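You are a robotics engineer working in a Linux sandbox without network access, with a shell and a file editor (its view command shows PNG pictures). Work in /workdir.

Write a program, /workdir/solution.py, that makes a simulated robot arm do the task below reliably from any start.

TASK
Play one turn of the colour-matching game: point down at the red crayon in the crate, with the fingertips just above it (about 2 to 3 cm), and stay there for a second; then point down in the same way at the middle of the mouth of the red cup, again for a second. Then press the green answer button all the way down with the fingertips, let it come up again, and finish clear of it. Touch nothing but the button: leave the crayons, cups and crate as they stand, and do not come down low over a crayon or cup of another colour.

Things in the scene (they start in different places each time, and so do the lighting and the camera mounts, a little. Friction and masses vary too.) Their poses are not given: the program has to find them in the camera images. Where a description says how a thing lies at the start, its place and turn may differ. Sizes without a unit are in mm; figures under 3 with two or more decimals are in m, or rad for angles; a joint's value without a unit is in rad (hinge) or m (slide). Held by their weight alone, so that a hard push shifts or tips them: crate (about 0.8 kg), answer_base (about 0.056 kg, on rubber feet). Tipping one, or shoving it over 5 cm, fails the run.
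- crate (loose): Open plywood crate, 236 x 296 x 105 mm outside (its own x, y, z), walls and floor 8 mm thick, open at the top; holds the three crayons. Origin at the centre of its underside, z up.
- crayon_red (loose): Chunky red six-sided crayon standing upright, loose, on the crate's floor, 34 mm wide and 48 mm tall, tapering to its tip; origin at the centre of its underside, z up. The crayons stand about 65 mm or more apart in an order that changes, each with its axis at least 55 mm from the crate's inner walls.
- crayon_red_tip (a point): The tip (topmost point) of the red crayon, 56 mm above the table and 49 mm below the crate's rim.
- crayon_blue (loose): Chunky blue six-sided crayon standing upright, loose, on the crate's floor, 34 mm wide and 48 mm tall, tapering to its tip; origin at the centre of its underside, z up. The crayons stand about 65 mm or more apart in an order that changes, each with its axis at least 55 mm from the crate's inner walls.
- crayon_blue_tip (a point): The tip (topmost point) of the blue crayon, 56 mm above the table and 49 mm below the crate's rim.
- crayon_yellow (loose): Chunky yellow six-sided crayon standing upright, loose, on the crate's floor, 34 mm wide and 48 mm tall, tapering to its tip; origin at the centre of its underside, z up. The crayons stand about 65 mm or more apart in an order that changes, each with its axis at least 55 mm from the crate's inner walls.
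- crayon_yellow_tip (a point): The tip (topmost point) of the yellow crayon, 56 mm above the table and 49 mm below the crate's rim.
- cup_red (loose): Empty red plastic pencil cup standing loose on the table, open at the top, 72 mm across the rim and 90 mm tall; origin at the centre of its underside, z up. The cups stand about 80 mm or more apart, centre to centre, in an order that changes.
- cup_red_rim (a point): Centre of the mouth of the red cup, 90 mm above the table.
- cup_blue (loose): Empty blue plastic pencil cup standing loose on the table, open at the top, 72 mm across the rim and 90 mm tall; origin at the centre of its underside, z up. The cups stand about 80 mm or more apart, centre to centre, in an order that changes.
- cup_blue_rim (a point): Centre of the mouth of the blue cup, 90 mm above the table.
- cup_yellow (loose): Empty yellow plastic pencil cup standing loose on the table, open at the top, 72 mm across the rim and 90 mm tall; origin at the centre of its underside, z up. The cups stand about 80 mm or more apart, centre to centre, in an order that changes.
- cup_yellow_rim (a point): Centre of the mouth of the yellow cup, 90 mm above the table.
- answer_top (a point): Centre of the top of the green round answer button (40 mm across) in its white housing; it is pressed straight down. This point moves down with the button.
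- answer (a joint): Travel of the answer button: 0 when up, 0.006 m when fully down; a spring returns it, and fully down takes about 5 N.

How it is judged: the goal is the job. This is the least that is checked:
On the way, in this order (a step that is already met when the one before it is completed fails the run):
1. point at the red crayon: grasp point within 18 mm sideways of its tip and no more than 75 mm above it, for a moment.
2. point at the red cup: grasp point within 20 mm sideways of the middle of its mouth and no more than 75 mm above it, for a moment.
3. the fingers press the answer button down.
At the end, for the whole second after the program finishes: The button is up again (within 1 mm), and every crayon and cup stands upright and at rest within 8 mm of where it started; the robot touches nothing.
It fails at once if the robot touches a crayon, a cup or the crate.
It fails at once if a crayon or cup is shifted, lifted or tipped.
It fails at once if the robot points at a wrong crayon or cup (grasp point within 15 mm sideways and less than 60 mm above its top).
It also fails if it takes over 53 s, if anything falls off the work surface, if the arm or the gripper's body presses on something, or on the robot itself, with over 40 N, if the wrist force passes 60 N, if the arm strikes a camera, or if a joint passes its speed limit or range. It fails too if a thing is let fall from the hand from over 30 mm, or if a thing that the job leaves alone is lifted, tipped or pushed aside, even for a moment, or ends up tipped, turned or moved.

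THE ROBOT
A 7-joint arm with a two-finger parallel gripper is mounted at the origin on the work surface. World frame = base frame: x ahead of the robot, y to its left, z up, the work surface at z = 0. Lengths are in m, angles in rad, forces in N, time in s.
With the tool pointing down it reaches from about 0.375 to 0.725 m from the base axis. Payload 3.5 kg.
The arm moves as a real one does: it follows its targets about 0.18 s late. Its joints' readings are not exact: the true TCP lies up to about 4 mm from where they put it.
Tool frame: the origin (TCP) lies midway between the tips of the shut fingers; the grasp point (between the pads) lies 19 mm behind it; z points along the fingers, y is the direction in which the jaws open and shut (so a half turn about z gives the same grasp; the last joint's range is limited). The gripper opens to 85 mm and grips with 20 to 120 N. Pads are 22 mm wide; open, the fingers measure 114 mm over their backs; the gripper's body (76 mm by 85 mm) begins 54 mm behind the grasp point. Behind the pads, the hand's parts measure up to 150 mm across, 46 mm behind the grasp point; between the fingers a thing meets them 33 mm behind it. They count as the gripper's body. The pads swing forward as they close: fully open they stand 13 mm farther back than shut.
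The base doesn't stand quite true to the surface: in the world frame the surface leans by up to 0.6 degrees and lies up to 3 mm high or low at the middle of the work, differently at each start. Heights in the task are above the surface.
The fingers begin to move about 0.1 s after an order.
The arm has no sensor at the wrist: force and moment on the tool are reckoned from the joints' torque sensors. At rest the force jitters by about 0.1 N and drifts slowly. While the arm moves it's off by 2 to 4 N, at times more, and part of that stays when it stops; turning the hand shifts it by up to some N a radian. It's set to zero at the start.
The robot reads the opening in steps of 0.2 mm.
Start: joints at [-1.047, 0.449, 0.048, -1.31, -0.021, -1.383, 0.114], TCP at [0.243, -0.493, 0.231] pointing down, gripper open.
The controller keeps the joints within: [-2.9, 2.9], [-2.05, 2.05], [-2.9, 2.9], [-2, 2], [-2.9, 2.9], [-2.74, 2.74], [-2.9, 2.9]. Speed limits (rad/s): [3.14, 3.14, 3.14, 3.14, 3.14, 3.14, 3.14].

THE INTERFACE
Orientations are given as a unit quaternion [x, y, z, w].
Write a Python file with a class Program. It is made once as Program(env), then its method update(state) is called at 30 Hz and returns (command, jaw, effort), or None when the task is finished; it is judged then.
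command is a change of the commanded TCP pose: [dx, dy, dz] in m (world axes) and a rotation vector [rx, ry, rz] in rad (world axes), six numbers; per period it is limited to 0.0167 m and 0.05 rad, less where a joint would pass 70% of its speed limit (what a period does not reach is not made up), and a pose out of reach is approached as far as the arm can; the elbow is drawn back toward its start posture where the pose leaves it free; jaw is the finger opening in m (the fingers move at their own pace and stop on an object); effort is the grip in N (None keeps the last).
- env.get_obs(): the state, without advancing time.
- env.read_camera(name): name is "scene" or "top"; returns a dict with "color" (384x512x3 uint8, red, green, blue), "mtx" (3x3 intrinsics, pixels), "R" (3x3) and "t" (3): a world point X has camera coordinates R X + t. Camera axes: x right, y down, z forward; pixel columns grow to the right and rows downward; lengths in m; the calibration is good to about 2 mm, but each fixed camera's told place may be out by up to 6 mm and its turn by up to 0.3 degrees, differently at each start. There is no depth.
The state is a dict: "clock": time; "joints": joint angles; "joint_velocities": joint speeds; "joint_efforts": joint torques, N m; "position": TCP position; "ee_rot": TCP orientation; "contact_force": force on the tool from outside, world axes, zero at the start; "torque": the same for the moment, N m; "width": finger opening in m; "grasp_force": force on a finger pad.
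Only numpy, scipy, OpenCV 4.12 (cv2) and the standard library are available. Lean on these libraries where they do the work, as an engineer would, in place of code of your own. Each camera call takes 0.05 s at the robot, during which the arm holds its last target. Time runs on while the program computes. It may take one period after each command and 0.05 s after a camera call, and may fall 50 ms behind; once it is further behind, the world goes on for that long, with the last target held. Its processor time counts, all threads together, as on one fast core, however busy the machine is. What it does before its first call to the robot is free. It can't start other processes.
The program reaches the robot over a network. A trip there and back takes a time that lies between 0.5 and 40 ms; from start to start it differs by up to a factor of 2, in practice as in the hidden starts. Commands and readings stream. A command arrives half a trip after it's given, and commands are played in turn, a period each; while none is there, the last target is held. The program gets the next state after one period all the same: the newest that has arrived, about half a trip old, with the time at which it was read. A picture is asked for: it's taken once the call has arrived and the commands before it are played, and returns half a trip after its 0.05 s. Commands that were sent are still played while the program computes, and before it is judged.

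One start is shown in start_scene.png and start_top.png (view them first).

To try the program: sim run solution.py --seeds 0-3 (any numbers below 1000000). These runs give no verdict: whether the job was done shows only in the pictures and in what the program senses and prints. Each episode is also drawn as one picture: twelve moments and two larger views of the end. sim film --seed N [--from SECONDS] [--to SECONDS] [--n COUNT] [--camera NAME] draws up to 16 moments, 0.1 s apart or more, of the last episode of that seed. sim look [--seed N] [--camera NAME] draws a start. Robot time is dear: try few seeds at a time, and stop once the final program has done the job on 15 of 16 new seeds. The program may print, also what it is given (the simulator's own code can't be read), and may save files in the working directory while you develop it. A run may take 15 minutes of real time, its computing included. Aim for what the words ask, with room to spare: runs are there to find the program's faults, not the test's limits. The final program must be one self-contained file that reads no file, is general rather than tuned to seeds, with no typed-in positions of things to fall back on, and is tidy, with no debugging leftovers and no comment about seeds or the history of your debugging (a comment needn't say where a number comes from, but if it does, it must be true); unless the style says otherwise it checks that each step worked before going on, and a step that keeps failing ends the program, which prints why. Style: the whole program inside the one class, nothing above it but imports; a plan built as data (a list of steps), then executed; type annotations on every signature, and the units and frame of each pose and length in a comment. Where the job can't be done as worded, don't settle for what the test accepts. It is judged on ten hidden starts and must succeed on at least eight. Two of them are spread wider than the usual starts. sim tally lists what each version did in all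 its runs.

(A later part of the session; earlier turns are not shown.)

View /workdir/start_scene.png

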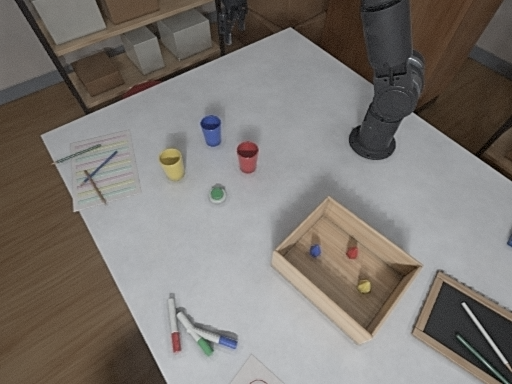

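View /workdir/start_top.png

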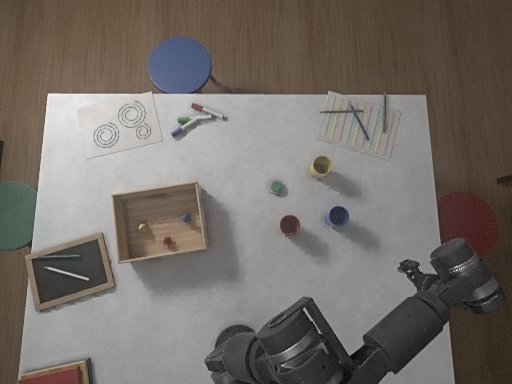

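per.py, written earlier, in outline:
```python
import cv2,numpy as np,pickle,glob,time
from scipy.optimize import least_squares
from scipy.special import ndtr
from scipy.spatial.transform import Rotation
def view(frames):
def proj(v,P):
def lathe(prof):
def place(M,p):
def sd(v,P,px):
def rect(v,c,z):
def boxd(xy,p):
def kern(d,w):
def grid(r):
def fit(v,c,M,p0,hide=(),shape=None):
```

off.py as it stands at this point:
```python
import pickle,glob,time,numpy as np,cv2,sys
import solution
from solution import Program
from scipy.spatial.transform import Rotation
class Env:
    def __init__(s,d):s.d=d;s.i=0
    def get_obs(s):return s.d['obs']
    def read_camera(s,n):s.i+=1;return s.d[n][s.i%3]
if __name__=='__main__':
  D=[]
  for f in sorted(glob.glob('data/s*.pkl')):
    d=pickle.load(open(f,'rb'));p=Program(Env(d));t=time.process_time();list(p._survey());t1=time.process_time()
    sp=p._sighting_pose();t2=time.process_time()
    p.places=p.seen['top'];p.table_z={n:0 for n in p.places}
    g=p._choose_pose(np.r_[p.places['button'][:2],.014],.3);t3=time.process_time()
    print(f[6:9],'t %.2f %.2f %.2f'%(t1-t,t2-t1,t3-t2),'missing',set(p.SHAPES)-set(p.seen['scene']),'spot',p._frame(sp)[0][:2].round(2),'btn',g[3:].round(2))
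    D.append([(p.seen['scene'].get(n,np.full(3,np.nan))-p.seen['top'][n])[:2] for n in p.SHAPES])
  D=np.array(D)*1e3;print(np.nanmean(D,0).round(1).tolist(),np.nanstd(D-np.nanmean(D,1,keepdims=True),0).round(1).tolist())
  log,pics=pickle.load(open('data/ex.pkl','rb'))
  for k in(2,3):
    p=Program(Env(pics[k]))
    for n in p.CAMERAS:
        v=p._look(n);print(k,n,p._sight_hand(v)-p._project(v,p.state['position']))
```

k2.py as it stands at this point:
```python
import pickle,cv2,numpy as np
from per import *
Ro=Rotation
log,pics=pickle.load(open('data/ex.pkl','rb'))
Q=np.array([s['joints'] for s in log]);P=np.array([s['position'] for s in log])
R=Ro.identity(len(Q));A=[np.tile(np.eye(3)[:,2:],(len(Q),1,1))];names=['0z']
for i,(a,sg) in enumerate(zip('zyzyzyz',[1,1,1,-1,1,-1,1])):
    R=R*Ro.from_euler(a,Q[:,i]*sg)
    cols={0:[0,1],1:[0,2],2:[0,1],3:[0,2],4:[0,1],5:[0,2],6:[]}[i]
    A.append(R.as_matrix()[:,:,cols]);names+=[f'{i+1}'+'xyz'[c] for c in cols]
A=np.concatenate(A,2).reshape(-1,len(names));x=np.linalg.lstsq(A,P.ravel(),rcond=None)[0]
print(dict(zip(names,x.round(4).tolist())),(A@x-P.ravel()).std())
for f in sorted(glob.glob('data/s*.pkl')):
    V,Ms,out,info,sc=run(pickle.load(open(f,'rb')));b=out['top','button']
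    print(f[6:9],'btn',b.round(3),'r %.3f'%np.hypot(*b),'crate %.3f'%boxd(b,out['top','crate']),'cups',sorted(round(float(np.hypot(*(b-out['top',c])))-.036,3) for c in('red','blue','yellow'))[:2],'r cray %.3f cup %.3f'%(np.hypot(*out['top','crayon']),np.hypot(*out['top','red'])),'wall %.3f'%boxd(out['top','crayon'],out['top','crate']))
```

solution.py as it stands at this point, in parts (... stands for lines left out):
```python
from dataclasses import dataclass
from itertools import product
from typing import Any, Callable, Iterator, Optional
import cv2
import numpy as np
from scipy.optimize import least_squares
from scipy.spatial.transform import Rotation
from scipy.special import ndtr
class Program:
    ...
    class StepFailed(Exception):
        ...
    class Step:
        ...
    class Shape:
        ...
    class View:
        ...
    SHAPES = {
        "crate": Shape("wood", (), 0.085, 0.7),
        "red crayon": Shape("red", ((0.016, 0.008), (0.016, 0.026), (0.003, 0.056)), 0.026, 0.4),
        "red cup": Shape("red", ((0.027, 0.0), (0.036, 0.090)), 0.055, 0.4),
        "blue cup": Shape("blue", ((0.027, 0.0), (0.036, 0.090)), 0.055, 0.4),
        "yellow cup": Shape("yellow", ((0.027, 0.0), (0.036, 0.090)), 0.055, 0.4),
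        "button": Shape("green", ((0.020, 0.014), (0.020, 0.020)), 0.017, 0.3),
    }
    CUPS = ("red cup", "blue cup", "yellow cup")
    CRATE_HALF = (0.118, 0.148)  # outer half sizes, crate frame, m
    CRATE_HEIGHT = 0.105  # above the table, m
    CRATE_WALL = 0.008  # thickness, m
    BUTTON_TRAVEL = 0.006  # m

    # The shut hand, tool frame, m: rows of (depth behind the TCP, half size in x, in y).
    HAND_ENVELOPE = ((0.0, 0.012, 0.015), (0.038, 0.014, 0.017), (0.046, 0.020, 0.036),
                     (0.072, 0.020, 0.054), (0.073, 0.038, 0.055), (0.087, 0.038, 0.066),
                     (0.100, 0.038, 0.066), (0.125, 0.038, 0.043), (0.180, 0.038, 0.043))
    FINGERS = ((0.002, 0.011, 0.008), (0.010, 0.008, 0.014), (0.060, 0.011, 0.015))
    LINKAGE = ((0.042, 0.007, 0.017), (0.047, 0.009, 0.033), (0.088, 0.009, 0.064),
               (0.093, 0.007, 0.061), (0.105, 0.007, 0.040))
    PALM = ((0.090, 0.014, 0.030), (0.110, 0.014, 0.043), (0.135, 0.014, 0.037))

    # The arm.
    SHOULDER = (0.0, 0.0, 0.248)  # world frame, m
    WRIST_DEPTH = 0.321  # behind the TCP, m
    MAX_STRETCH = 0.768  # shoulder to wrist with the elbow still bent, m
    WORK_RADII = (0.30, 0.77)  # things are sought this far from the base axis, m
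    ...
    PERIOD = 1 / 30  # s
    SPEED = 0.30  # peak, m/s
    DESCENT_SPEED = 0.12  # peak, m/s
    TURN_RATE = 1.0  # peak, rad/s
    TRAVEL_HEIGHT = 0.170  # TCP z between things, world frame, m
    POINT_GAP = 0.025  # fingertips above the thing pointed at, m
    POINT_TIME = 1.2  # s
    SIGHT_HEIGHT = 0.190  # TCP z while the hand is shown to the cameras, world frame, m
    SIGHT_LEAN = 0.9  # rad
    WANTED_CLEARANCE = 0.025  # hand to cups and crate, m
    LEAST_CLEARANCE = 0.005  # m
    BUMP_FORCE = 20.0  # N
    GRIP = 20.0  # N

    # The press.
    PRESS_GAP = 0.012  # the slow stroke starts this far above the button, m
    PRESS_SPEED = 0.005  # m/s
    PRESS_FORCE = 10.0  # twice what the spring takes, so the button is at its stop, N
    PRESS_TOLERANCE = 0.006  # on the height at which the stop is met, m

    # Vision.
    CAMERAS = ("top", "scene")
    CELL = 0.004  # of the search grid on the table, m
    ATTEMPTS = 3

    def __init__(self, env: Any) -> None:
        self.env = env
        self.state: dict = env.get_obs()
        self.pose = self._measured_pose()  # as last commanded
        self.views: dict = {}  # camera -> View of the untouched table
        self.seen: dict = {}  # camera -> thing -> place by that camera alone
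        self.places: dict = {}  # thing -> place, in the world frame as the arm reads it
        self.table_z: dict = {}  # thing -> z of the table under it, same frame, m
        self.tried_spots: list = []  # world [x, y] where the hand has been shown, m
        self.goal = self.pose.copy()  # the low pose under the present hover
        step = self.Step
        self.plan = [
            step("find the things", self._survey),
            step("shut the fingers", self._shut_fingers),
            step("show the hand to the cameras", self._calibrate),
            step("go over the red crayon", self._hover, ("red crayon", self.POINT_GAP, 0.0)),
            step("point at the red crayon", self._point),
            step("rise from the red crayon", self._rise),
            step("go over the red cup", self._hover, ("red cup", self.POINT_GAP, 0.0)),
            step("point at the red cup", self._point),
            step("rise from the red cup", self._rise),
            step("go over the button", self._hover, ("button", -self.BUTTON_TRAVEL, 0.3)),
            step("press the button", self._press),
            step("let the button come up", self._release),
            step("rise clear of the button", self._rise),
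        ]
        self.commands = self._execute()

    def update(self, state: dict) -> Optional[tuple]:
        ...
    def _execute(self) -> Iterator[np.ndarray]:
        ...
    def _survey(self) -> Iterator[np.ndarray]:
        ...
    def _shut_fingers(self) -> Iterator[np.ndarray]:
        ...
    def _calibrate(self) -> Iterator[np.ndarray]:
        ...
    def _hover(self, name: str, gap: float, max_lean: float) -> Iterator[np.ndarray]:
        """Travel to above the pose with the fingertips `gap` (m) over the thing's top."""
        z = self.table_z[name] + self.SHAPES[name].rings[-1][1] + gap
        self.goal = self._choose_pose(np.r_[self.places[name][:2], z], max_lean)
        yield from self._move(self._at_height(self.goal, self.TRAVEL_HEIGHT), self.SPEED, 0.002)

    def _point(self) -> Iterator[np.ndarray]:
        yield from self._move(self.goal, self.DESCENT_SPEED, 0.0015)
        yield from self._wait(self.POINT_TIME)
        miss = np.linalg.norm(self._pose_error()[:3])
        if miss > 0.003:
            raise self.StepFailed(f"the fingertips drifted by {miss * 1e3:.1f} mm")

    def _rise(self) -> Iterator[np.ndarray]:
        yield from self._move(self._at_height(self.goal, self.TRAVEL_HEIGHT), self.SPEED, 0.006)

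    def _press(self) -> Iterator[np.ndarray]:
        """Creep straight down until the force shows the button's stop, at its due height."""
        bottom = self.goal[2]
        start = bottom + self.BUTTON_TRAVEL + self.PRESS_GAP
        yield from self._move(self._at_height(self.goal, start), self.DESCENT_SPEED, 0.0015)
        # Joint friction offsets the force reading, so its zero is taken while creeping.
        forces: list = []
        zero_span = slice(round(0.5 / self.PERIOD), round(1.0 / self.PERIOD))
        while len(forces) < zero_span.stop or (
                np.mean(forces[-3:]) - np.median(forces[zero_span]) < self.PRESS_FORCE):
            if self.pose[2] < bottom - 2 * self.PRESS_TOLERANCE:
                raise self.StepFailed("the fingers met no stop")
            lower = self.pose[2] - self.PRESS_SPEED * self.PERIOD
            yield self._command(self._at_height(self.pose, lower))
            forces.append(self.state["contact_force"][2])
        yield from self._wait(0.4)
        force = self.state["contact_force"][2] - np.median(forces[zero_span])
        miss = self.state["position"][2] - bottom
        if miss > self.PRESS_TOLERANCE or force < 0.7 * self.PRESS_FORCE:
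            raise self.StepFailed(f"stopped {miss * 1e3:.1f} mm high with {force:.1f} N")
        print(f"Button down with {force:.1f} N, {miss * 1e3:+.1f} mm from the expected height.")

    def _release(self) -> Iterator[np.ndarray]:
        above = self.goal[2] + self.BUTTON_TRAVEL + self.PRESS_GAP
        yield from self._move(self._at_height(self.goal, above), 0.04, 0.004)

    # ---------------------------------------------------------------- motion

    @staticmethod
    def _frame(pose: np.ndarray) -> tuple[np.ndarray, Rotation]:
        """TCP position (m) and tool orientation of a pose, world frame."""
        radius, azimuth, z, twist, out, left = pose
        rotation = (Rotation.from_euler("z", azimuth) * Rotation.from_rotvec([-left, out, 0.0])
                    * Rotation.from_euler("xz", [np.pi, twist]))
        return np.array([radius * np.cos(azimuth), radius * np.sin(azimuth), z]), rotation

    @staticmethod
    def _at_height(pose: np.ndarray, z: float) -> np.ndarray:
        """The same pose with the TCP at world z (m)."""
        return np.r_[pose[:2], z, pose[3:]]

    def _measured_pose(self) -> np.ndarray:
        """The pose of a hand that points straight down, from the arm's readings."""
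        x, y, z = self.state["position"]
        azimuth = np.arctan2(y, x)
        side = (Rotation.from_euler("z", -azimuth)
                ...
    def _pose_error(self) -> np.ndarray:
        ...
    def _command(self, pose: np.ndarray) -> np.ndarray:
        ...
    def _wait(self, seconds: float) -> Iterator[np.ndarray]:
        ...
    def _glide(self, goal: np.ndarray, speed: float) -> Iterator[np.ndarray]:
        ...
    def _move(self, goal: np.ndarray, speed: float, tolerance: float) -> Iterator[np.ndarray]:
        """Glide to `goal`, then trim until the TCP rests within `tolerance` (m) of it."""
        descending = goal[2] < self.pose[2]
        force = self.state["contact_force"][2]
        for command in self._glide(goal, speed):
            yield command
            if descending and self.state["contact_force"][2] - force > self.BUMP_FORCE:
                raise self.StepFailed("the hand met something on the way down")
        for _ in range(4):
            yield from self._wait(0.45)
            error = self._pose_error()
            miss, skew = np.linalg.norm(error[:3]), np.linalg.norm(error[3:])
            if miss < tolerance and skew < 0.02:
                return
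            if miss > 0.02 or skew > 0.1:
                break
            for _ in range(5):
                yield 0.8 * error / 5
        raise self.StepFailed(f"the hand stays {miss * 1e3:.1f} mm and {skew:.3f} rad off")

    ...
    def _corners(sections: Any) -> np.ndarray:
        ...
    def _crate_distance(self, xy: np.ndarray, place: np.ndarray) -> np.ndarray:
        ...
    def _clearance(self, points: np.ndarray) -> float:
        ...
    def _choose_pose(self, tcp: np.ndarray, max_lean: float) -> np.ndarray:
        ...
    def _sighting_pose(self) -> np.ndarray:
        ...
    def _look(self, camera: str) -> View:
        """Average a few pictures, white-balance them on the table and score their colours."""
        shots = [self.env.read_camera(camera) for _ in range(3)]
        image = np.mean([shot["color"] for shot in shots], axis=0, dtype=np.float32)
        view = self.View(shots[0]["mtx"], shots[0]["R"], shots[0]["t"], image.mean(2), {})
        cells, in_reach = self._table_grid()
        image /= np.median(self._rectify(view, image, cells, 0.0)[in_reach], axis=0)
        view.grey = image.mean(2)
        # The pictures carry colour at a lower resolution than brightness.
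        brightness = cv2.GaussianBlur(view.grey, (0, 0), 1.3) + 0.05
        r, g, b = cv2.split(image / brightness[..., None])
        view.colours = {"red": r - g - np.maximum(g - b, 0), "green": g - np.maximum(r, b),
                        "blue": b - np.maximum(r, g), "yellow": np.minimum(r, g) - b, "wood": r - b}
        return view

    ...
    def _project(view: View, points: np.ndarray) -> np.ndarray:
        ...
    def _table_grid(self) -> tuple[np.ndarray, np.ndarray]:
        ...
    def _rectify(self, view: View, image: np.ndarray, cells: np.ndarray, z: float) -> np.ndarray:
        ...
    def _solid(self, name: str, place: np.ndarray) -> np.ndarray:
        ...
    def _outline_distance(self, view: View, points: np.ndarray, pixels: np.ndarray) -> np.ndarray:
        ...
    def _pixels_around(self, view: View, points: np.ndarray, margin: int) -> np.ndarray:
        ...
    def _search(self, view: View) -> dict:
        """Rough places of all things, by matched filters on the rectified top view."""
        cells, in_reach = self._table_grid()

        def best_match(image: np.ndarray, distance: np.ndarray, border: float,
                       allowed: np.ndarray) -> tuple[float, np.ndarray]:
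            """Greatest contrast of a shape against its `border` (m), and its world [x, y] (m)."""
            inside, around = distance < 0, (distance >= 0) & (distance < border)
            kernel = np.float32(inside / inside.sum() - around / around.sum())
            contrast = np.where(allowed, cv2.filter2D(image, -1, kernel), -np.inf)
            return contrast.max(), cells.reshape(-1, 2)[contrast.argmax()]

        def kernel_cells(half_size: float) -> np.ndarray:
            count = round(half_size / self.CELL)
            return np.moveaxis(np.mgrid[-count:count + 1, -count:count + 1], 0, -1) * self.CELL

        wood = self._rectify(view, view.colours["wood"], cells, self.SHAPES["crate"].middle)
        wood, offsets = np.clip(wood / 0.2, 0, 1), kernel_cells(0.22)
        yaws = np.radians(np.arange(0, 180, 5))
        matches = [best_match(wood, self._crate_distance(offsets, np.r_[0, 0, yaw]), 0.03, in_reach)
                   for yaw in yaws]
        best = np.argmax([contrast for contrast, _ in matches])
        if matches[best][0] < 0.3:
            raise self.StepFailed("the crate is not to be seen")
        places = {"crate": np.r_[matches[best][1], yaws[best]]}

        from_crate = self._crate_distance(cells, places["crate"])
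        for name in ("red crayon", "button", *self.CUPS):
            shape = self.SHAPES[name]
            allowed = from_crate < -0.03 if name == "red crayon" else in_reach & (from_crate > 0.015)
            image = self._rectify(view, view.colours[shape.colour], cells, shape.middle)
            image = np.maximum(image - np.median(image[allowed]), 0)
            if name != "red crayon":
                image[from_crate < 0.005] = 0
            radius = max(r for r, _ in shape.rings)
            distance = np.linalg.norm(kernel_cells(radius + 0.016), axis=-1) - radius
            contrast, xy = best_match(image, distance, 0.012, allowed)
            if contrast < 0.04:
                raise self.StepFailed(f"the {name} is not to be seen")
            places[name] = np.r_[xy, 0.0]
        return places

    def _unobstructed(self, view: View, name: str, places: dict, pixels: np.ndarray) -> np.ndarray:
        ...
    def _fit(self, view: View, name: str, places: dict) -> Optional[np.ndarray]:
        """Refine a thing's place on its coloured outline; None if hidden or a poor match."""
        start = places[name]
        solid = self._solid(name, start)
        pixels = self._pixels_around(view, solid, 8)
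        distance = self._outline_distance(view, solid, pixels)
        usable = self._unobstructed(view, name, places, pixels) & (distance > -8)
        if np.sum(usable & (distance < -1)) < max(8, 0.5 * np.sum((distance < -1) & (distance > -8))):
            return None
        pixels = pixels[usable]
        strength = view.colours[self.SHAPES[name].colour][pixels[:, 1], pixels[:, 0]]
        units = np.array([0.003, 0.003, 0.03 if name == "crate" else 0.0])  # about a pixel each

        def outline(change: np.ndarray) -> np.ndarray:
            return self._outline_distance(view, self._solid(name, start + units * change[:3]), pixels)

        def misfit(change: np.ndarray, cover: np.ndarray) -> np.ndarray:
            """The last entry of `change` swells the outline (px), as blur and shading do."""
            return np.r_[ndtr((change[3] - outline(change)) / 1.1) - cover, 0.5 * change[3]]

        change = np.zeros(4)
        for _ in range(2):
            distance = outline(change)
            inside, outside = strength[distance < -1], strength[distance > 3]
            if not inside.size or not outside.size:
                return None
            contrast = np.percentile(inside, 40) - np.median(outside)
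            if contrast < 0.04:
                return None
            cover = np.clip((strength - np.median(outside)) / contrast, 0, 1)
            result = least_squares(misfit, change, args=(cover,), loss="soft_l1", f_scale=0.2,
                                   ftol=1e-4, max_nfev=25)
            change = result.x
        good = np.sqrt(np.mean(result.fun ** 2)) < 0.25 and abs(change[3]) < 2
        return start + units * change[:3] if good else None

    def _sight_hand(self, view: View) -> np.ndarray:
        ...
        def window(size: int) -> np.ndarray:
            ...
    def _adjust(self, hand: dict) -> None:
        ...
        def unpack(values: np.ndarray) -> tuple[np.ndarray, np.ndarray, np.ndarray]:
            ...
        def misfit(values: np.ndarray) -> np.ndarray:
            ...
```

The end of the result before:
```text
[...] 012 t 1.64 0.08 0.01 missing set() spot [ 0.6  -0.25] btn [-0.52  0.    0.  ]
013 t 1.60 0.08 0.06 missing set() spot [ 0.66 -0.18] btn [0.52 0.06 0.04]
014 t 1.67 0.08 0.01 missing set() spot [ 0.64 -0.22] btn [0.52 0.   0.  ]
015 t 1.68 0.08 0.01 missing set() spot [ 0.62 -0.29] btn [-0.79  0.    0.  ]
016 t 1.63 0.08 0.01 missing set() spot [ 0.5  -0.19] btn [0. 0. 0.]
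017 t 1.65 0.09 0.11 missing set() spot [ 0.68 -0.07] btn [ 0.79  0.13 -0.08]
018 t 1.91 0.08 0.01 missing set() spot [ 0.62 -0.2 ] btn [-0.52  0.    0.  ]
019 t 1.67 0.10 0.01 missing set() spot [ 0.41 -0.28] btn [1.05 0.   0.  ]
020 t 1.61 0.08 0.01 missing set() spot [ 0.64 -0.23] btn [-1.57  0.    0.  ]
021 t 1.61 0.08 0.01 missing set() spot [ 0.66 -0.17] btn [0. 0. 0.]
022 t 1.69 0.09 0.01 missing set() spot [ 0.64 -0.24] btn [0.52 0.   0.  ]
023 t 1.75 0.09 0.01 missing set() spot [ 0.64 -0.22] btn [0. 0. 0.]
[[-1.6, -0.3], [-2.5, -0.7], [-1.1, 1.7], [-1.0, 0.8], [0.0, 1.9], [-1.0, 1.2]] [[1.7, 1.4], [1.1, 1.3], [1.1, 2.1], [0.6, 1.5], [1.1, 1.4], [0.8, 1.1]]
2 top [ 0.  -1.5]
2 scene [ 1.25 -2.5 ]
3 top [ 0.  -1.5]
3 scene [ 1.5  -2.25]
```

```bash
cd /workdir; cat > tail.txt <<'E'

import pickle
Base=Program
class Program(Base):
    def __init__(s,env):
        s.log=[];s.snaps=[];s.marks=[];super().__init__(env)
    def update(s,st):
        s.log.append((st,s.pose.copy()));r=super().update(st)
        if r is None:
            k=int(abs(s.views['top'].shift[0])*1e7)%100000;print('key',k)
            pickle.dump(dict(log=s.log,snaps=s.snaps,marks=s.marks,places=s.places,seen=s.seen,tz=s.table_z,goal=s.goal),open(f'data/r{k:05d}.pkl','wb'))
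        return r
    def snap(s,tag):
        s.snaps.append(dict(tag=tag,obs=s.state,**{n:[s.env.read_camera(n) for _ in range(3)] for n in s.CAMERAS}))
    def _adjust(s,hand):
        s.snap('sight');super()._adjust(hand)
        print('hand px',{c:(hand[c]-s._project(s.views[c],s.state['position'])).tolist() for c in hand})
        print('corr',{n:(np.r_[s.places[n][:2]-s.seen['top'][n][:2],s.table_z[n]]*1e3).round(1).tolist() for n in('red crayon','red cup','button')})
    def _point(s):
        yield from super()._point();s.snap('point');print('t',s.state['clock'],'err',(s._pose_error()*1e3).round(1))
    def _press(s):
        s.marks.append(len(s.log));print('goal',s.goal.round(3))
        yield from super()._press();s.snap('press');s.marks.append(len(s.log))
E
cat > dev.sh <<'E'
cat solution.py tail.txt > dev.py; sim run dev.py --seeds $1 | tee dev.log
python3 - <<'P'
import re,os
for s,k in re.findall(r'seed (\d+): .*?key (\d+)',open('dev.log').read(),re.S):os.rename(f'data/r{int(k):05d}.pkl',f'data/run{int(s):03d}.pkl')
P
E
cat > show.py <<'E'
import pickle,cv2,numpy as np,sys
from per import proj
rows=[]
for s in sys.argv[1:]:
    d=pickle.load(open(f'data/run{int(s):03d}.pkl','rb'));r=[]
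    for sn in d['snaps']:
        im=np.mean([c['color'] for c in sn['scene']],0).astype(np.uint8);q=proj(sn['scene'][0],sn['obs']['position']+[0,0,.01])
        o=cv2.resize(cv2.getRectSubPix(im,(64,64),tuple(q.round())),None,fx=6,fy=6,interpolation=cv2.INTER_CUBIC);r.append((255*(o/255.)**.7).astype(np.uint8))
    pl=np.full((384,384,3),255,np.uint8);L=d['log'][d['marks'][0]:d['marks'][-1]+40]
    for i in range(-5,30,5):cv2.line(pl,(0,300-i*10),(384,300-i*10),(200,200,200))
    for i in range(-4,22,2):cv2.line(pl,(80+i*15,0),(80+i*15,384),(200,200,200) if i else (0,0,0))
    for j,(st,_) in enumerate(L):cv2.circle(pl,(int(80+(st['position'][2]-d['goal'][2])*15e3),int(300-st['contact_force'][2]*10)),2,(255,0,0) if j<len(L)-40 else (0,0,255),-1)
    rows.append(np.hstack((r+[pl*0]*4)[:4]+[pl]))
cv2.imwrite('pics/show.png',np.vstack(rows)[:,:,::-1])
E
bash dev.sh 4-5; bash dev.sh 9; python3 show.py 4 5 9
```

View /workdir/pics/show.png

```text
seed 4: ran (30.74 s, 0.58 s of it while the program computed)
  peaks (forces smoothed over 0.04 s; joint_speed as a share of its limit): {'wrist_N': 14.64, 'joint_speed': 0.28}
  printed:
    hand px {'top': [0.5, 1.0], 'scene': [0.0, -2.0]}
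    corr {'red crayon': [2.1, 2.5, -1.0], 'red cup': [3.0, 1.8, -1.1], 'button': [3.7, 3.4, -1.3]}
    t 11.7417 err [-0.7  0.  -0.5 -0.6  1.4  0.2]
    t 17.55 err [-0.5  0.1 -0.5  0.1  1.   0.2]
    goal [ 0.683  0.014  0.013 -1.047  0.075 -0.13 ]
    Button down with 14.3 N, +3.2 mm from the expected height.
    Turn played.
    key 16804
seed 5: ran (34.66 s, 0.58 s of it while the program computed)
  peaks (forces smoothed over 0.04 s; joint_speed as a share of its limit): {'wrist_N': 16.27, 'joint_speed': 0.29}
  printed:
    hand px {'top': [0.25, 0.25], 'scene': [-1.25, -1.25]}
    corr {'red crayon': [-0.0, 1.1, -1.3], 'red cup': [1.0, 1.0, -2.5], 'button': [1.7, 1.8, -2.3]}
    t 11.1917 err [-0.4 -0.1  0.4 -1.   0.7  0.7]
    t 18.275 err [ 0.1  0.3 -0.   0.   0.1  0.5]
    goal [ 0.651 -0.14   0.012  0.785  0.13   0.075]
    Button down with 16.0 N, +0.8 mm from the expected height.
    Turn played.
    key 44387
seed 4 drawn, picture: /workdir/pics/film_27_4.png
seed 5 drawn, picture: /workdir/pics/film_27_5.png
2 run
seed 9: ran (29.76 s, 0.78 s of it while the program computed)
  peaks (forces smoothed over 0.04 s; joint_speed as a share of its limit): {'wrist_N': 13.61, 'joint_speed': 0.29}
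  printed:
    hand px {'top': [-0.25, -2.25], 'scene': [1.5, -0.5]}
    corr {'red crayon': [-7.4, -0.6, -1.6], 'red cup': [-6.1, 0.8, -1.9], 'button': [-6.6, -0.3, -1.7]}
    t 10.625 err [-0.8  0.1 -0.1 -0.8  1.   0.3]
    t 16.475 err [-0.6  0.2 -0.1 -0.4  0.7  0.3]
    goal [ 0.602 -0.097  0.012 -1.309  0.3    0.   ]
    Button down with 13.9 N, +1.5 mm from the expected height.
    Turn played.
    key 34470
seed 9 drawn, picture: /workdir/pics/film_28_9.png
1 run
```

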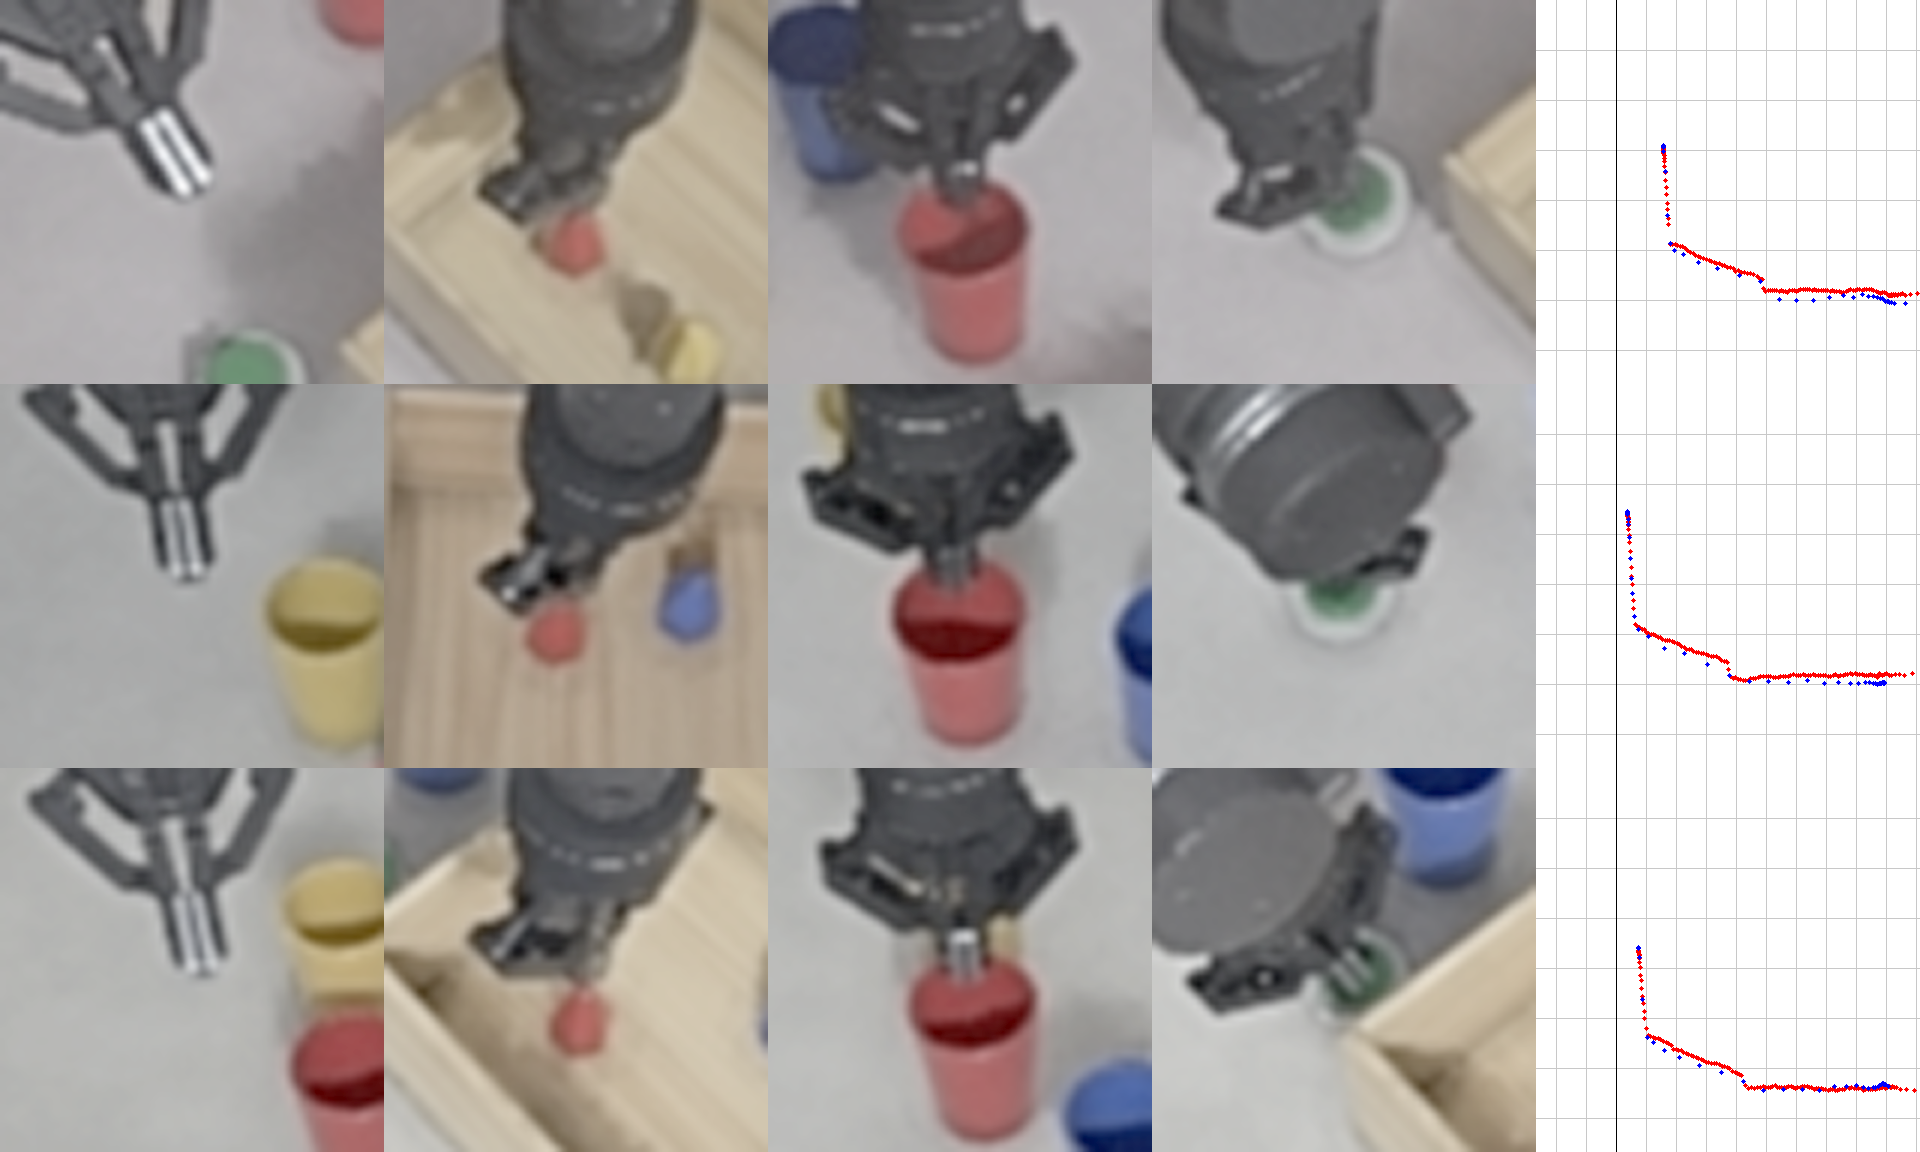

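```bash
cd /workdir; cat > ov.py <<'E'
import pickle,cv2,numpy as np,sys
from off import *
T=[]
for s in sys.argv[1:]:
    d=pickle.load(open(f'data/run{int(s):03d}.pkl','rb'));sn=d['snaps'][0];p=Program(Env(sn));col=[]
    for n in p.CAMERAS:
        v=p._look(n);tcp=p.state['position'];R=Rotation.from_quat(p.state['ee_rot']);off=p._sight_hand(v)-p._project(v,tcp)
        c=(p._project(v,tcp+R.apply([0,0,-.05]))+off).round();Z=10
        o=cv2.resize(cv2.getRectSubPix(v.grey,(61,61),tuple(c)),None,fx=Z,fy=Z,interpolation=cv2.INTER_CUBIC);o=cv2.cvtColor(np.uint8(np.clip(o*170,0,255)),cv2.COLOR_GRAY2BGR)
        f=lambda L:((p._project(v,tcp+R.apply(L))+off-c+30.5)*Z-.5).round().astype(np.int32)
        for part in(p.FINGERS,p.LINKAGE,p.PALM):cv2.polylines(o,[cv2.convexHull(f(p._corners(part)))],True,(0,255,255))
        for q in f(np.array([[x,y,z] for x in(-.011,.011) for y in(-.007,.007) for z in (0,-.0375)])):cv2.circle(o,tuple(q),2,(0,0,255),-1)
        col.append(o)
    T.append(np.vstack(col))
cv2.imwrite('pics/ov.png',np.hstack(T))
E
python3 ov.py 4 5 9; python3 - <<'E'
import pickle,numpy as np
from solution import Program as P
d=pickle.load(open('data/run005.pkl','rb'));L=d['log']
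for i in range(20,len(L)-1,4):
    if np.allclose(L[i][1],L[i-10][1]):print(round(L[i][0]['clock'],1),L[i][1][2].round(3),((P._frame(L[i][1])[0]-L[i][0]['position'])*1e3).round(1))
E
```

View /workdir/pics/ov.png

```text
4.0 0.19 [ 2.1  2.1 -0.9]
7.7 0.17 [ 3.6  2.7 -0.8]
7.8 0.17 [ 3.3  2.6 -0.9]
7.9 0.17 [ 1.8  1.6 -0.4]
8.1 0.17 [0.1 0.4 0.2]
8.2 0.17 [-0.4 -0.   0.3]
8.3 0.17 [-0.4 -0.   0.4]
9.9 0.08 [0.1 0.1 0.5]
10.1 0.08 [0.6 0.3 0.9]
10.2 0.08 [0.7 0.3 0.9]
10.3 0.08 [0.2 0.2 0.7]
10.5 0.08 [-0.1  0.1  0.5]
10.6 0.08 [-0.2  0.   0.4]
10.7 0.08 [-0.3 -0.   0.4]
10.9 0.08 [-0.4 -0.   0.4]
11.0 0.08 [-0.4 -0.   0.4]
11.1 0.08 [-0.4 -0.   0.4]
12.4 0.17 [-0.1 -0.1  1.9]
14.4 0.17 [-0.3 -0.4  0.4]
14.6 0.17 [-1.1 -1.7  0.7]
14.7 0.17 [-1.5 -1.7  0.9]
14.8 0.17 [-0.4 -0.   0.8]
15.0 0.17 [0.2 1.  0.2]
15.1 0.17 [ 0.5  1.3 -0. ]
16.3 0.112 [ 0.6  1.4 -0.6]
16.4 0.112 [ 0.6  1.4 -0.2]
16.6 0.112 [0.6 1.4 0.1]
16.7 0.112 [0.5 0.8 0.4]
16.8 0.112 [0.3 0.3 0.6]
17.0 0.112 [0.3 0.3 0.8]
17.1 0.112 [0.4 0.2 1. ]
17.2 0.112 [0.3 0.2 0.8]
17.4 0.112 [0.3 0.3 0.4]
17.5 0.112 [0.1 0.3 0.1]
17.6 0.112 [0.1 0.3 0. ]
17.8 0.112 [ 0.1  0.3 -0. ]
17.9 0.112 [ 0.1  0.3 -0. ]
18.0 0.112 [ 0.1  0.3 -0. ]
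18.2 0.112 [ 0.1  0.3 -0. ]
19.4 0.17 [0.5 0.2 1.2]
23.8 0.17 [-0.3 -1.3 -0. ]
26.1 0.03 [0.6 0.2 0.1]
26.2 0.03 [1.1 0.2 0.6]
30.5 0.01 [ 0.1  0.3 -2.1]
32.1 0.03 [0.2 0.1 0.2]
33.3 0.17 [ 0.2 -0.   0.5]
```

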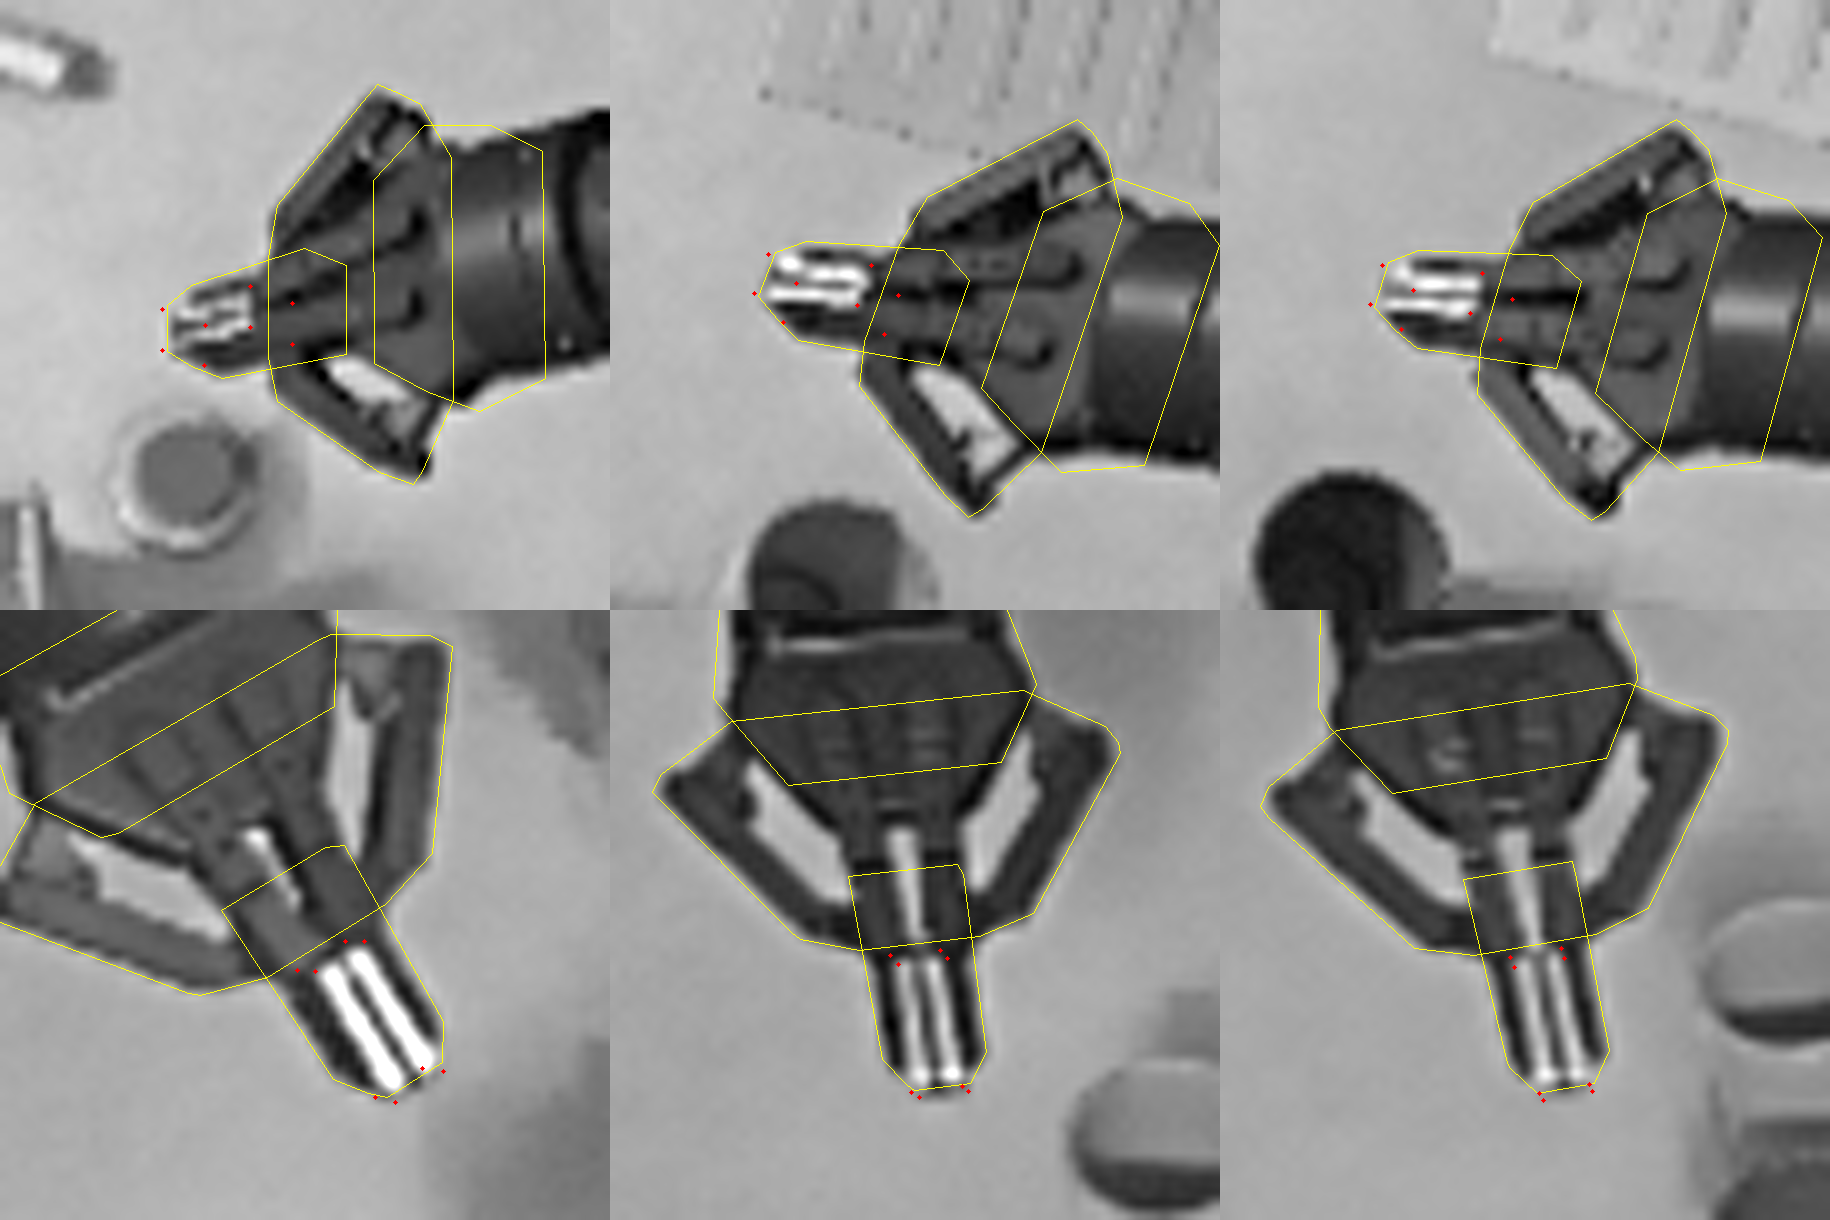

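```bash
cd /workdir; python3 - <<'E'
s=open('solution.py').read()
a=s.index('    def _press(self)');b=s.index('    # ---------------------------------------------------------------- motion')
s=s[:a]+'''    def _press(self) -> Iterator[np.ndarray]:
        """Creep straight down to the button's stop and back, feeling its spring both ways."""
        start = self._at_height(self.goal, self.goal[2] + self.BUTTON_TRAVEL + self.PRESS_GAP)
        yield from self._move(start, self.DESCENT_SPEED, 0.002)
        # Joint friction offsets the force reading, so its zero is taken while creeping.
        zero_span = slice(round(0.5 / self.PERIOD), round(1.0 / self.PERIOD))
        down: list = []  # (TCP z in m, upward force in N), world frame
        push = 0.0
        while push < self.PRESS_FORCE:
            if self.pose[2] < self.goal[2] - self.PRESS_OVERRUN:
                raise self.StepFailed("the fingers met no stop")
            yield from self._creep(-self.PRESS_SPEED, down)
            if len(down) >= zero_span.stop:
                forces = np.array(down)[:, 1]
                push = forces[-3:].mean() - np.median(forces[zero_span])
        yield from self._wait(0.4)
        stop = self.state["position"][2]
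        up: list = []
        while self.pose[2] < stop + self.BUTTON_TRAVEL + self.PRESS_GAP:
            yield from self._creep(self.RELEASE_SPEED, up)
        spring_down, spring_up = self._spring_force(down, stop), self._spring_force(up, stop)
        if spring_down < self.SPRING_FORCE:
            raise self.StepFailed("the fingers stopped without feeling the button's spring")
        if spring_up < self.SPRING_FORCE:
            raise self.StepFailed("the button did not follow the fingers up")
        print(f"Button at its stop {(stop - self.goal[2]) * 1e3:+.1f} mm from the expected height;"
              f" spring {spring_down:.1f} N going down, {spring_up:.1f} N coming up.")

    def _creep(self, speed: float, trace: list) -> Iterator[np.ndarray]:
        """One period at `speed` (m/s) along world z; notes the TCP's z (m) and the force (N)."""
        yield self._command(self._at_height(self.pose, self.pose[2] + speed * self.PERIOD))
        trace.append((self.state["position"][2], self.state["contact_force"][2]))

    def _spring_force(self, trace: list, stop: float) -> float:
        """Force (N) at mid travel less that in free air; `stop` is the world z (m) at the stop."""
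        z, force = np.array(trace).T
        travels = (z - stop) / self.BUTTON_TRAVEL
        on, off = force[(travels > 0.2) & (travels < 0.8)], force[(travels > 1.2) & (travels < 1.8)]
        return np.median(on) - np.median(off) if on.size and off.size else 0.0

'''+s[b:]
s=s.replace('''            step("press the button", self._press),
            step("let the button come up", self._release),
''','''            step("press and release the button", self._press),
''')
s=s.replace('''    PRESS_TOLERANCE = 0.006  # on the height at which the stop is met, m
''','''    PRESS_OVERRUN = 0.012  # the stroke is given up this far below the expected stop, m
    RELEASE_SPEED = 0.015  # m/s
    SPRING_FORCE = 1.0  # least that counts as the spring at mid travel, N
''')
s=s.replace("PRESS_GAP = 0.012 ","PRESS_GAP = 0.014 ").replace("LEAST_CLEARANCE = 0.005","LEAST_CLEARANCE = 0.003")
s=s.replace("self.DESCENT_SPEED, 0.0015)","self.DESCENT_SPEED, 0.002)").replace("self.SPEED, 0.002)","self.SPEED, 0.003)").replace("if miss > 0.003:","if miss > 0.004:").replace("self._wait(0.45)","self._wait(0.55)")
s=s.replace('''    FINGERS = (''','''    # The envelope above bounds the hand for clearance; the parts below draw its outline.
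    FINGERS = (''')
open('solution.py','w').write(s)
E
cat > stress.py <<'E'
from off import *
import copy,multiprocessing as mp
cv2.setNumThreads(1)
def deg(d,k,rng):
    d=copy.deepcopy(d)
    for n in('top','scene'):
        tint=rng.uniform(.85,1.15,3)
        for c in d[n]:
            im=c['color'].astype(float)
            if k=='haze':im=.6*im+.4*150
            if k=='dark':im=im*.4+rng.normal(0,3,im.shape)
            if k=='bright':im=im*1.5
            if k=='grad':im=im*(1+(tint-1)*np.linspace(-1,1,512)[None,:,None]*.7)*tint
            c['color']=np.clip(im,0,255).astype(np.uint8)
    return d
def one(f):
    d=pickle.load(open(f,'rb'));rng=np.random.default_rng(int(f[6:9]));p=Program(Env(d));list(p._survey());o=f[6:9]
    for k in('haze','dark','bright','grad'):
        q=Program(Env(deg(d,k,rng)))
        try:
            list(q._survey());o+=f" | {k} {max(np.linalg.norm((q.seen[c][n]-p.seen[c][n])[:2]) for c in q.seen for n in q.seen[c])*1e3:.1f} n{len(q.seen['scene'])}"
        except Program.StepFailed as e:o+=f' | {k} FAIL {e}'
    return o
print('\n'.join(mp.Pool(4).map(one,sorted(glob.glob('data/s*.pkl')))))
E
OMP_NUM_THREADS=1 OPENBLAS_NUM_THREADS=1 python3 stress.py
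```

```text
000 | haze 2.2 n6 | dark 1.0 n6 | bright 3.9 n6 | grad FAIL nothing in the top picture has the crate's outline
001 | haze 1.6 n6 | dark 1.0 n6 | bright 1.6 n6 | grad 1.1 n6
002 | haze 1.1 n6 | dark FAIL nothing in the top picture has the red crayon's outline | bright 8.6 n6 | grad 2.0 n6
003 | haze 2.2 n6 | dark 0.7 n6 | bright 3.3 n6 | grad 1.5 n6
004 | haze 1.5 n6 | dark 1.9 n6 | bright 1.8 n6 | grad 1.0 n6
005 | haze 1.1 n6 | dark 1.2 n6 | bright 0.5 n6 | grad 0.7 n6
006 | haze 1.3 n6 | dark FAIL nothing in the top picture has the red crayon's outline | bright 1.3 n6 | grad 2.7 n6
007 | haze 1.3 n6 | dark 0.7 n6 | bright 2.2 n6 | grad FAIL the red crayon is not to be seen
008 | haze 2.0 n6 | dark 1.2 n6 | bright 1.3 n6 | grad 1.5 n6
009 | haze 2.8 n6 | dark 1.6 n6 | bright 5.8 n6 | grad 2.1 n6
010 | haze 2.1 n6 | dark FAIL nothing in the top picture has the red crayon's outline | bright 7.8 n6 | grad 0.7 n6
011 | haze 1.9 n6 | dark 0.8 n6 | bright 2.7 n6 | grad 0.3 n6
012 | haze 1.6 n6 | dark 0.9 n6 | bright 2.5 n6 | grad 0.4 n6
013 | haze 1.0 n6 | dark 1.0 n6 | bright 0.2 n6 | grad 2.3 n6
014 | haze 1.0 n6 | dark FAIL nothing in the top picture has the red crayon's outline | bright 0.2 n6 | grad 0.5 n6
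015 | haze 1.2 n6 | dark 0.7 n6 | bright 1.4 n6 | grad 2.2 n6
016 | haze 2.3 n6 | dark 1.2 n6 | bright 1.6 n6 | grad 1.2 n6
017 | haze 1.1 n6 | dark FAIL nothing in the top picture has the red crayon's outline | bright 0.5 n6 | grad 0.4 n6
018 | haze 1.6 n6 | dark 0.9 n6 | bright 1.1 n6 | grad 3.6 n6
019 | haze 2.0 n6 | dark FAIL nothing in the top picture has the red crayon's outline | bright 2.6 n6 | grad 1.5 n6
020 | haze FAIL the yellow cup is not to be seen | dark 1.1 n6 | bright 3.6 n6 | grad 2.3 n6
021 | haze 1.8 n6 | dark FAIL nothing in the top picture has the red crayon's outline | bright 1.2 n6 | grad 2.8 n6
022 | haze 1.7 n6 | dark 1.3 n6 | bright 7.2 n6 | grad 1.1 n6
023 | haze 1.8 n6 | dark 1.2 n5 | bright 2.6 n6 | grad 0.8 n6
```

```bash
cd /workdir; python3 - <<'E'
s=open('solution.py').read()
s=s.replace('''        cells, in_reach = self._table_grid()
        image /= np.median(self._rectify(view, image, cells, 0.0)[in_reach], axis=0)
        view.grey = image.mean(2)
''','''        image /= self._table_colour(view, image)
        view.grey = image.mean(2)
''')
s=s.replace("cv2.split(image / brightness[..., None])","cv2.split(cv2.GaussianBlur(image, (0, 0), 0.6) / brightness[..., None])")
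s=s.replace('''    @staticmethod
    def _project(''','''    def _table_colour(self, view: View, image: np.ndarray) -> np.ndarray:
        """The bare table's colour per pixel: its median brightness, with a slope in its tint."""
        cells, in_reach = self._table_grid()
        xy = cells[in_reach][::40]
        height, width = image.shape[:2]
        pixels = self._project(view, np.c_[xy, np.zeros(len(xy))]).astype(int)
        columns, rows = pixels[np.all((pixels >= 0) & (pixels < [width, height]), axis=1)].T
        samples = image[rows, columns] + 1.0
        tints = samples / samples.mean(1, keepdims=True)
        basis = np.dstack([np.ones((height, width)), *(np.indices((height, width)) / width)])

        def misfit(slopes: np.ndarray) -> np.ndarray:
            return (basis[rows, columns] @ slopes.reshape(3, 3) - tints).ravel()

        slopes = least_squares(misfit, np.r_[np.median(tints, axis=0), np.zeros(6)],
                               loss="cauchy", f_scale=0.01, ftol=1e-4).x
        return np.float32(basis @ slopes.reshape(3, 3) * np.median(samples.mean(1)))

    @staticmethod
    def _project(''')
s=s.replace("if contrast < 0.04:","if contrast < self.LEAST_CONTRAST:")
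s=s.replace("    ATTEMPTS = 3\n","    LEAST_CONTRAST = 0.03  # of a thing's colour against its surroundings\n\n    ATTEMPTS = 3  # per step\n")
s=s.replace("result.fun ** 2)) < 0.25 and abs(change[3]) < 2","result.fun ** 2)) < 0.3 and abs(change[3]) < 2.5").replace("outline(change)) / 1.1)","outline(change)) / 1.25)")
open('solution.py','w').write(s)
E
export OMP_NUM_THREADS=1 OPENBLAS_NUM_THREADS=1; python3 stress.py; python3 off.py | tail -12
sed -e 's/^\(\s*\)if contrast < self.LEAST_CONTRAST:/\1M.setdefault(name+str("xy" in dir()),[]).append(contrast)\n&/' -e 's/^\(\s*\)good = /\1M.setdefault(name+" rms",[]).append(-np.sqrt(np.mean(result.fun ** 2)));M.setdefault(name+" grow",[]).append(-abs(change[3]))\n&/' -e 's/^\(\s*\)if contrast < 0.12/\1M.setdefault("hand",[]).append(contrast)\n&/' solution.py > m.py; echo 'M={}' >> m.py
python3 - <<'E'
import m,off,glob,pickle
for f in glob.glob('data/s*.pkl'):list(m.Program(off.Env(pickle.load(open(f,'rb'))))._survey())
for f in glob.glob('data/run*.pkl'):
    p=m.Program(off.Env(pickle.load(open(f,'rb'))['snaps'][0]));[p._sight_hand(p._look(c)) for c in p.CAMERAS]
for k,v in m.M.items():print(k,round(min(v),3))
E
```

```text
000 | haze 2.0 n6 | dark 1.1 n6 | bright 3.7 n6 | grad 0.2 n6
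001 | haze 1.5 n6 | dark 0.8 n6 | bright 2.9 n6 | grad 0.1 n6
002 | haze 1.2 n6 | dark 0.8 n6 | bright 9.1 n6 | grad 0.1 n6
003 | haze 2.0 n6 | dark 1.1 n6 | bright 3.1 n6 | grad 0.1 n6
004 | haze 1.3 n6 | dark 1.6 n6 | bright 1.9 n6 | grad 0.1 n6
005 | haze 0.9 n6 | dark 1.7 n6 | bright 0.5 n6 | grad 0.1 n6
006 | haze 1.3 n6 | dark 1.6 n6 | bright 1.4 n6 | grad 0.2 n6
007 | haze 1.2 n6 | dark 0.8 n6 | bright 2.4 n6 | grad 0.1 n6
008 | haze 1.9 n6 | dark 1.3 n6 | bright 1.3 n6 | grad 0.2 n6
009 | haze 2.6 n6 | dark 1.8 n6 | bright 5.7 n6 | grad 0.1 n6
010 | haze 1.8 n6 | dark 0.6 n6 | bright 7.8 n6 | grad 0.2 n6
011 | haze 1.7 n6 | dark 1.5 n6 | bright 2.6 n6 | grad 0.1 n6
012 | haze 1.5 n6 | dark 0.8 n6 | bright 2.5 n6 | grad 0.1 n6
013 | haze 0.8 n6 | dark 0.8 n6 | bright 0.3 n6 | grad 0.0 n6
014 | haze 1.0 n6 | dark 1.3 n6 | bright 0.3 n6 | grad 0.1 n6
015 | haze 1.0 n6 | dark 0.6 n6 | bright 1.4 n6 | grad 0.2 n6
016 | haze 2.2 n6 | dark 1.3 n6 | bright 1.9 n6 | grad 0.1 n6
017 | haze 1.1 n6 | dark 1.2 n6 | bright 0.8 n6 | grad 0.1 n6
018 | haze 1.5 n6 | dark 0.8 n6 | bright 1.4 n6 | grad 0.1 n6
019 | haze 1.8 n6 | dark 1.4 n6 | bright 2.7 n6 | grad 0.1 n6
020 | haze 1.1 n6 | dark 0.8 n6 | bright 3.4 n6 | grad 0.1 n6
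021 | haze 1.6 n6 | dark 1.2 n6 | bright 1.4 n6 | grad 0.1 n6
022 | haze 1.9 n6 | dark 1.5 n6 | bright 6.6 n6 | grad 0.2 n6
023 | haze 1.8 n6 | dark 1.1 n6 | bright 3.0 n6 | grad 0.1 n6
017 t 1.65 0.08 0.11 missing set() spot [ 0.68 -0.07] btn [ 0.79  0.13 -0.08]
018 t 1.91 0.09 0.01 missing set() spot [ 0.62 -0.2 ] btn [-0.52  0.    0.  ]
019 t 1.63 0.08 0.01 missing set() spot [0.68 0.03] btn [1.05 0.   0.  ]
020 t 1.59 0.14 0.01 missing set() spot [ 0.64 -0.23] btn [-1.57  0.    0.  ]
021 t 1.77 0.10 0.01 missing set() spot [ 0.66 -0.17] btn [0. 0. 0.]
022 t 1.70 0.09 0.01 missing set() spot [ 0.64 -0.24] btn [0.52 0.   0.  ]
023 t 1.67 0.09 0.01 missing set() spot [ 0.64 -0.22] btn [0. 0. 0.]
[[-1.8, -0.4], [-2.5, -0.7], [-1.2, 1.7], [-1.0, 0.9], [-0.0, 1.8], [-1.0, 1.2]] [[1.7, 1.4], [1.1, 1.3], [1.1, 2.2], [0.5, 1.5], [1.1, 1.5], [0.8, 1.1]]
2 top [ 0.  -1.5]
2 scene [ 1.25 -2.5 ]
3 top [ 0.  -1.5]
3 scene [ 1.5  -2.25]
red crayonTrue 0.132
buttonTrue 0.113
red cupTrue 0.214
blue cupTrue 0.15
yellow cupTrue 0.099
crateFalse 0.131
crate rms -0.173
crate grow -0.818
red crayonFalse 0.173
red crayon rms -0.052
red crayon grow -0.602
red cupFalse 0.286
red cup rms -0.094
red cup grow -0.938
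blue cupFalse 0.224
blue cup rms -0.089
blue cup grow -0.946
yellow cupFalse 0.155
yellow cup rms -0.096
yellow cup grow -0.652
buttonFalse 0.146
button rms -0.043
button grow -0.383
hand 0.449
```

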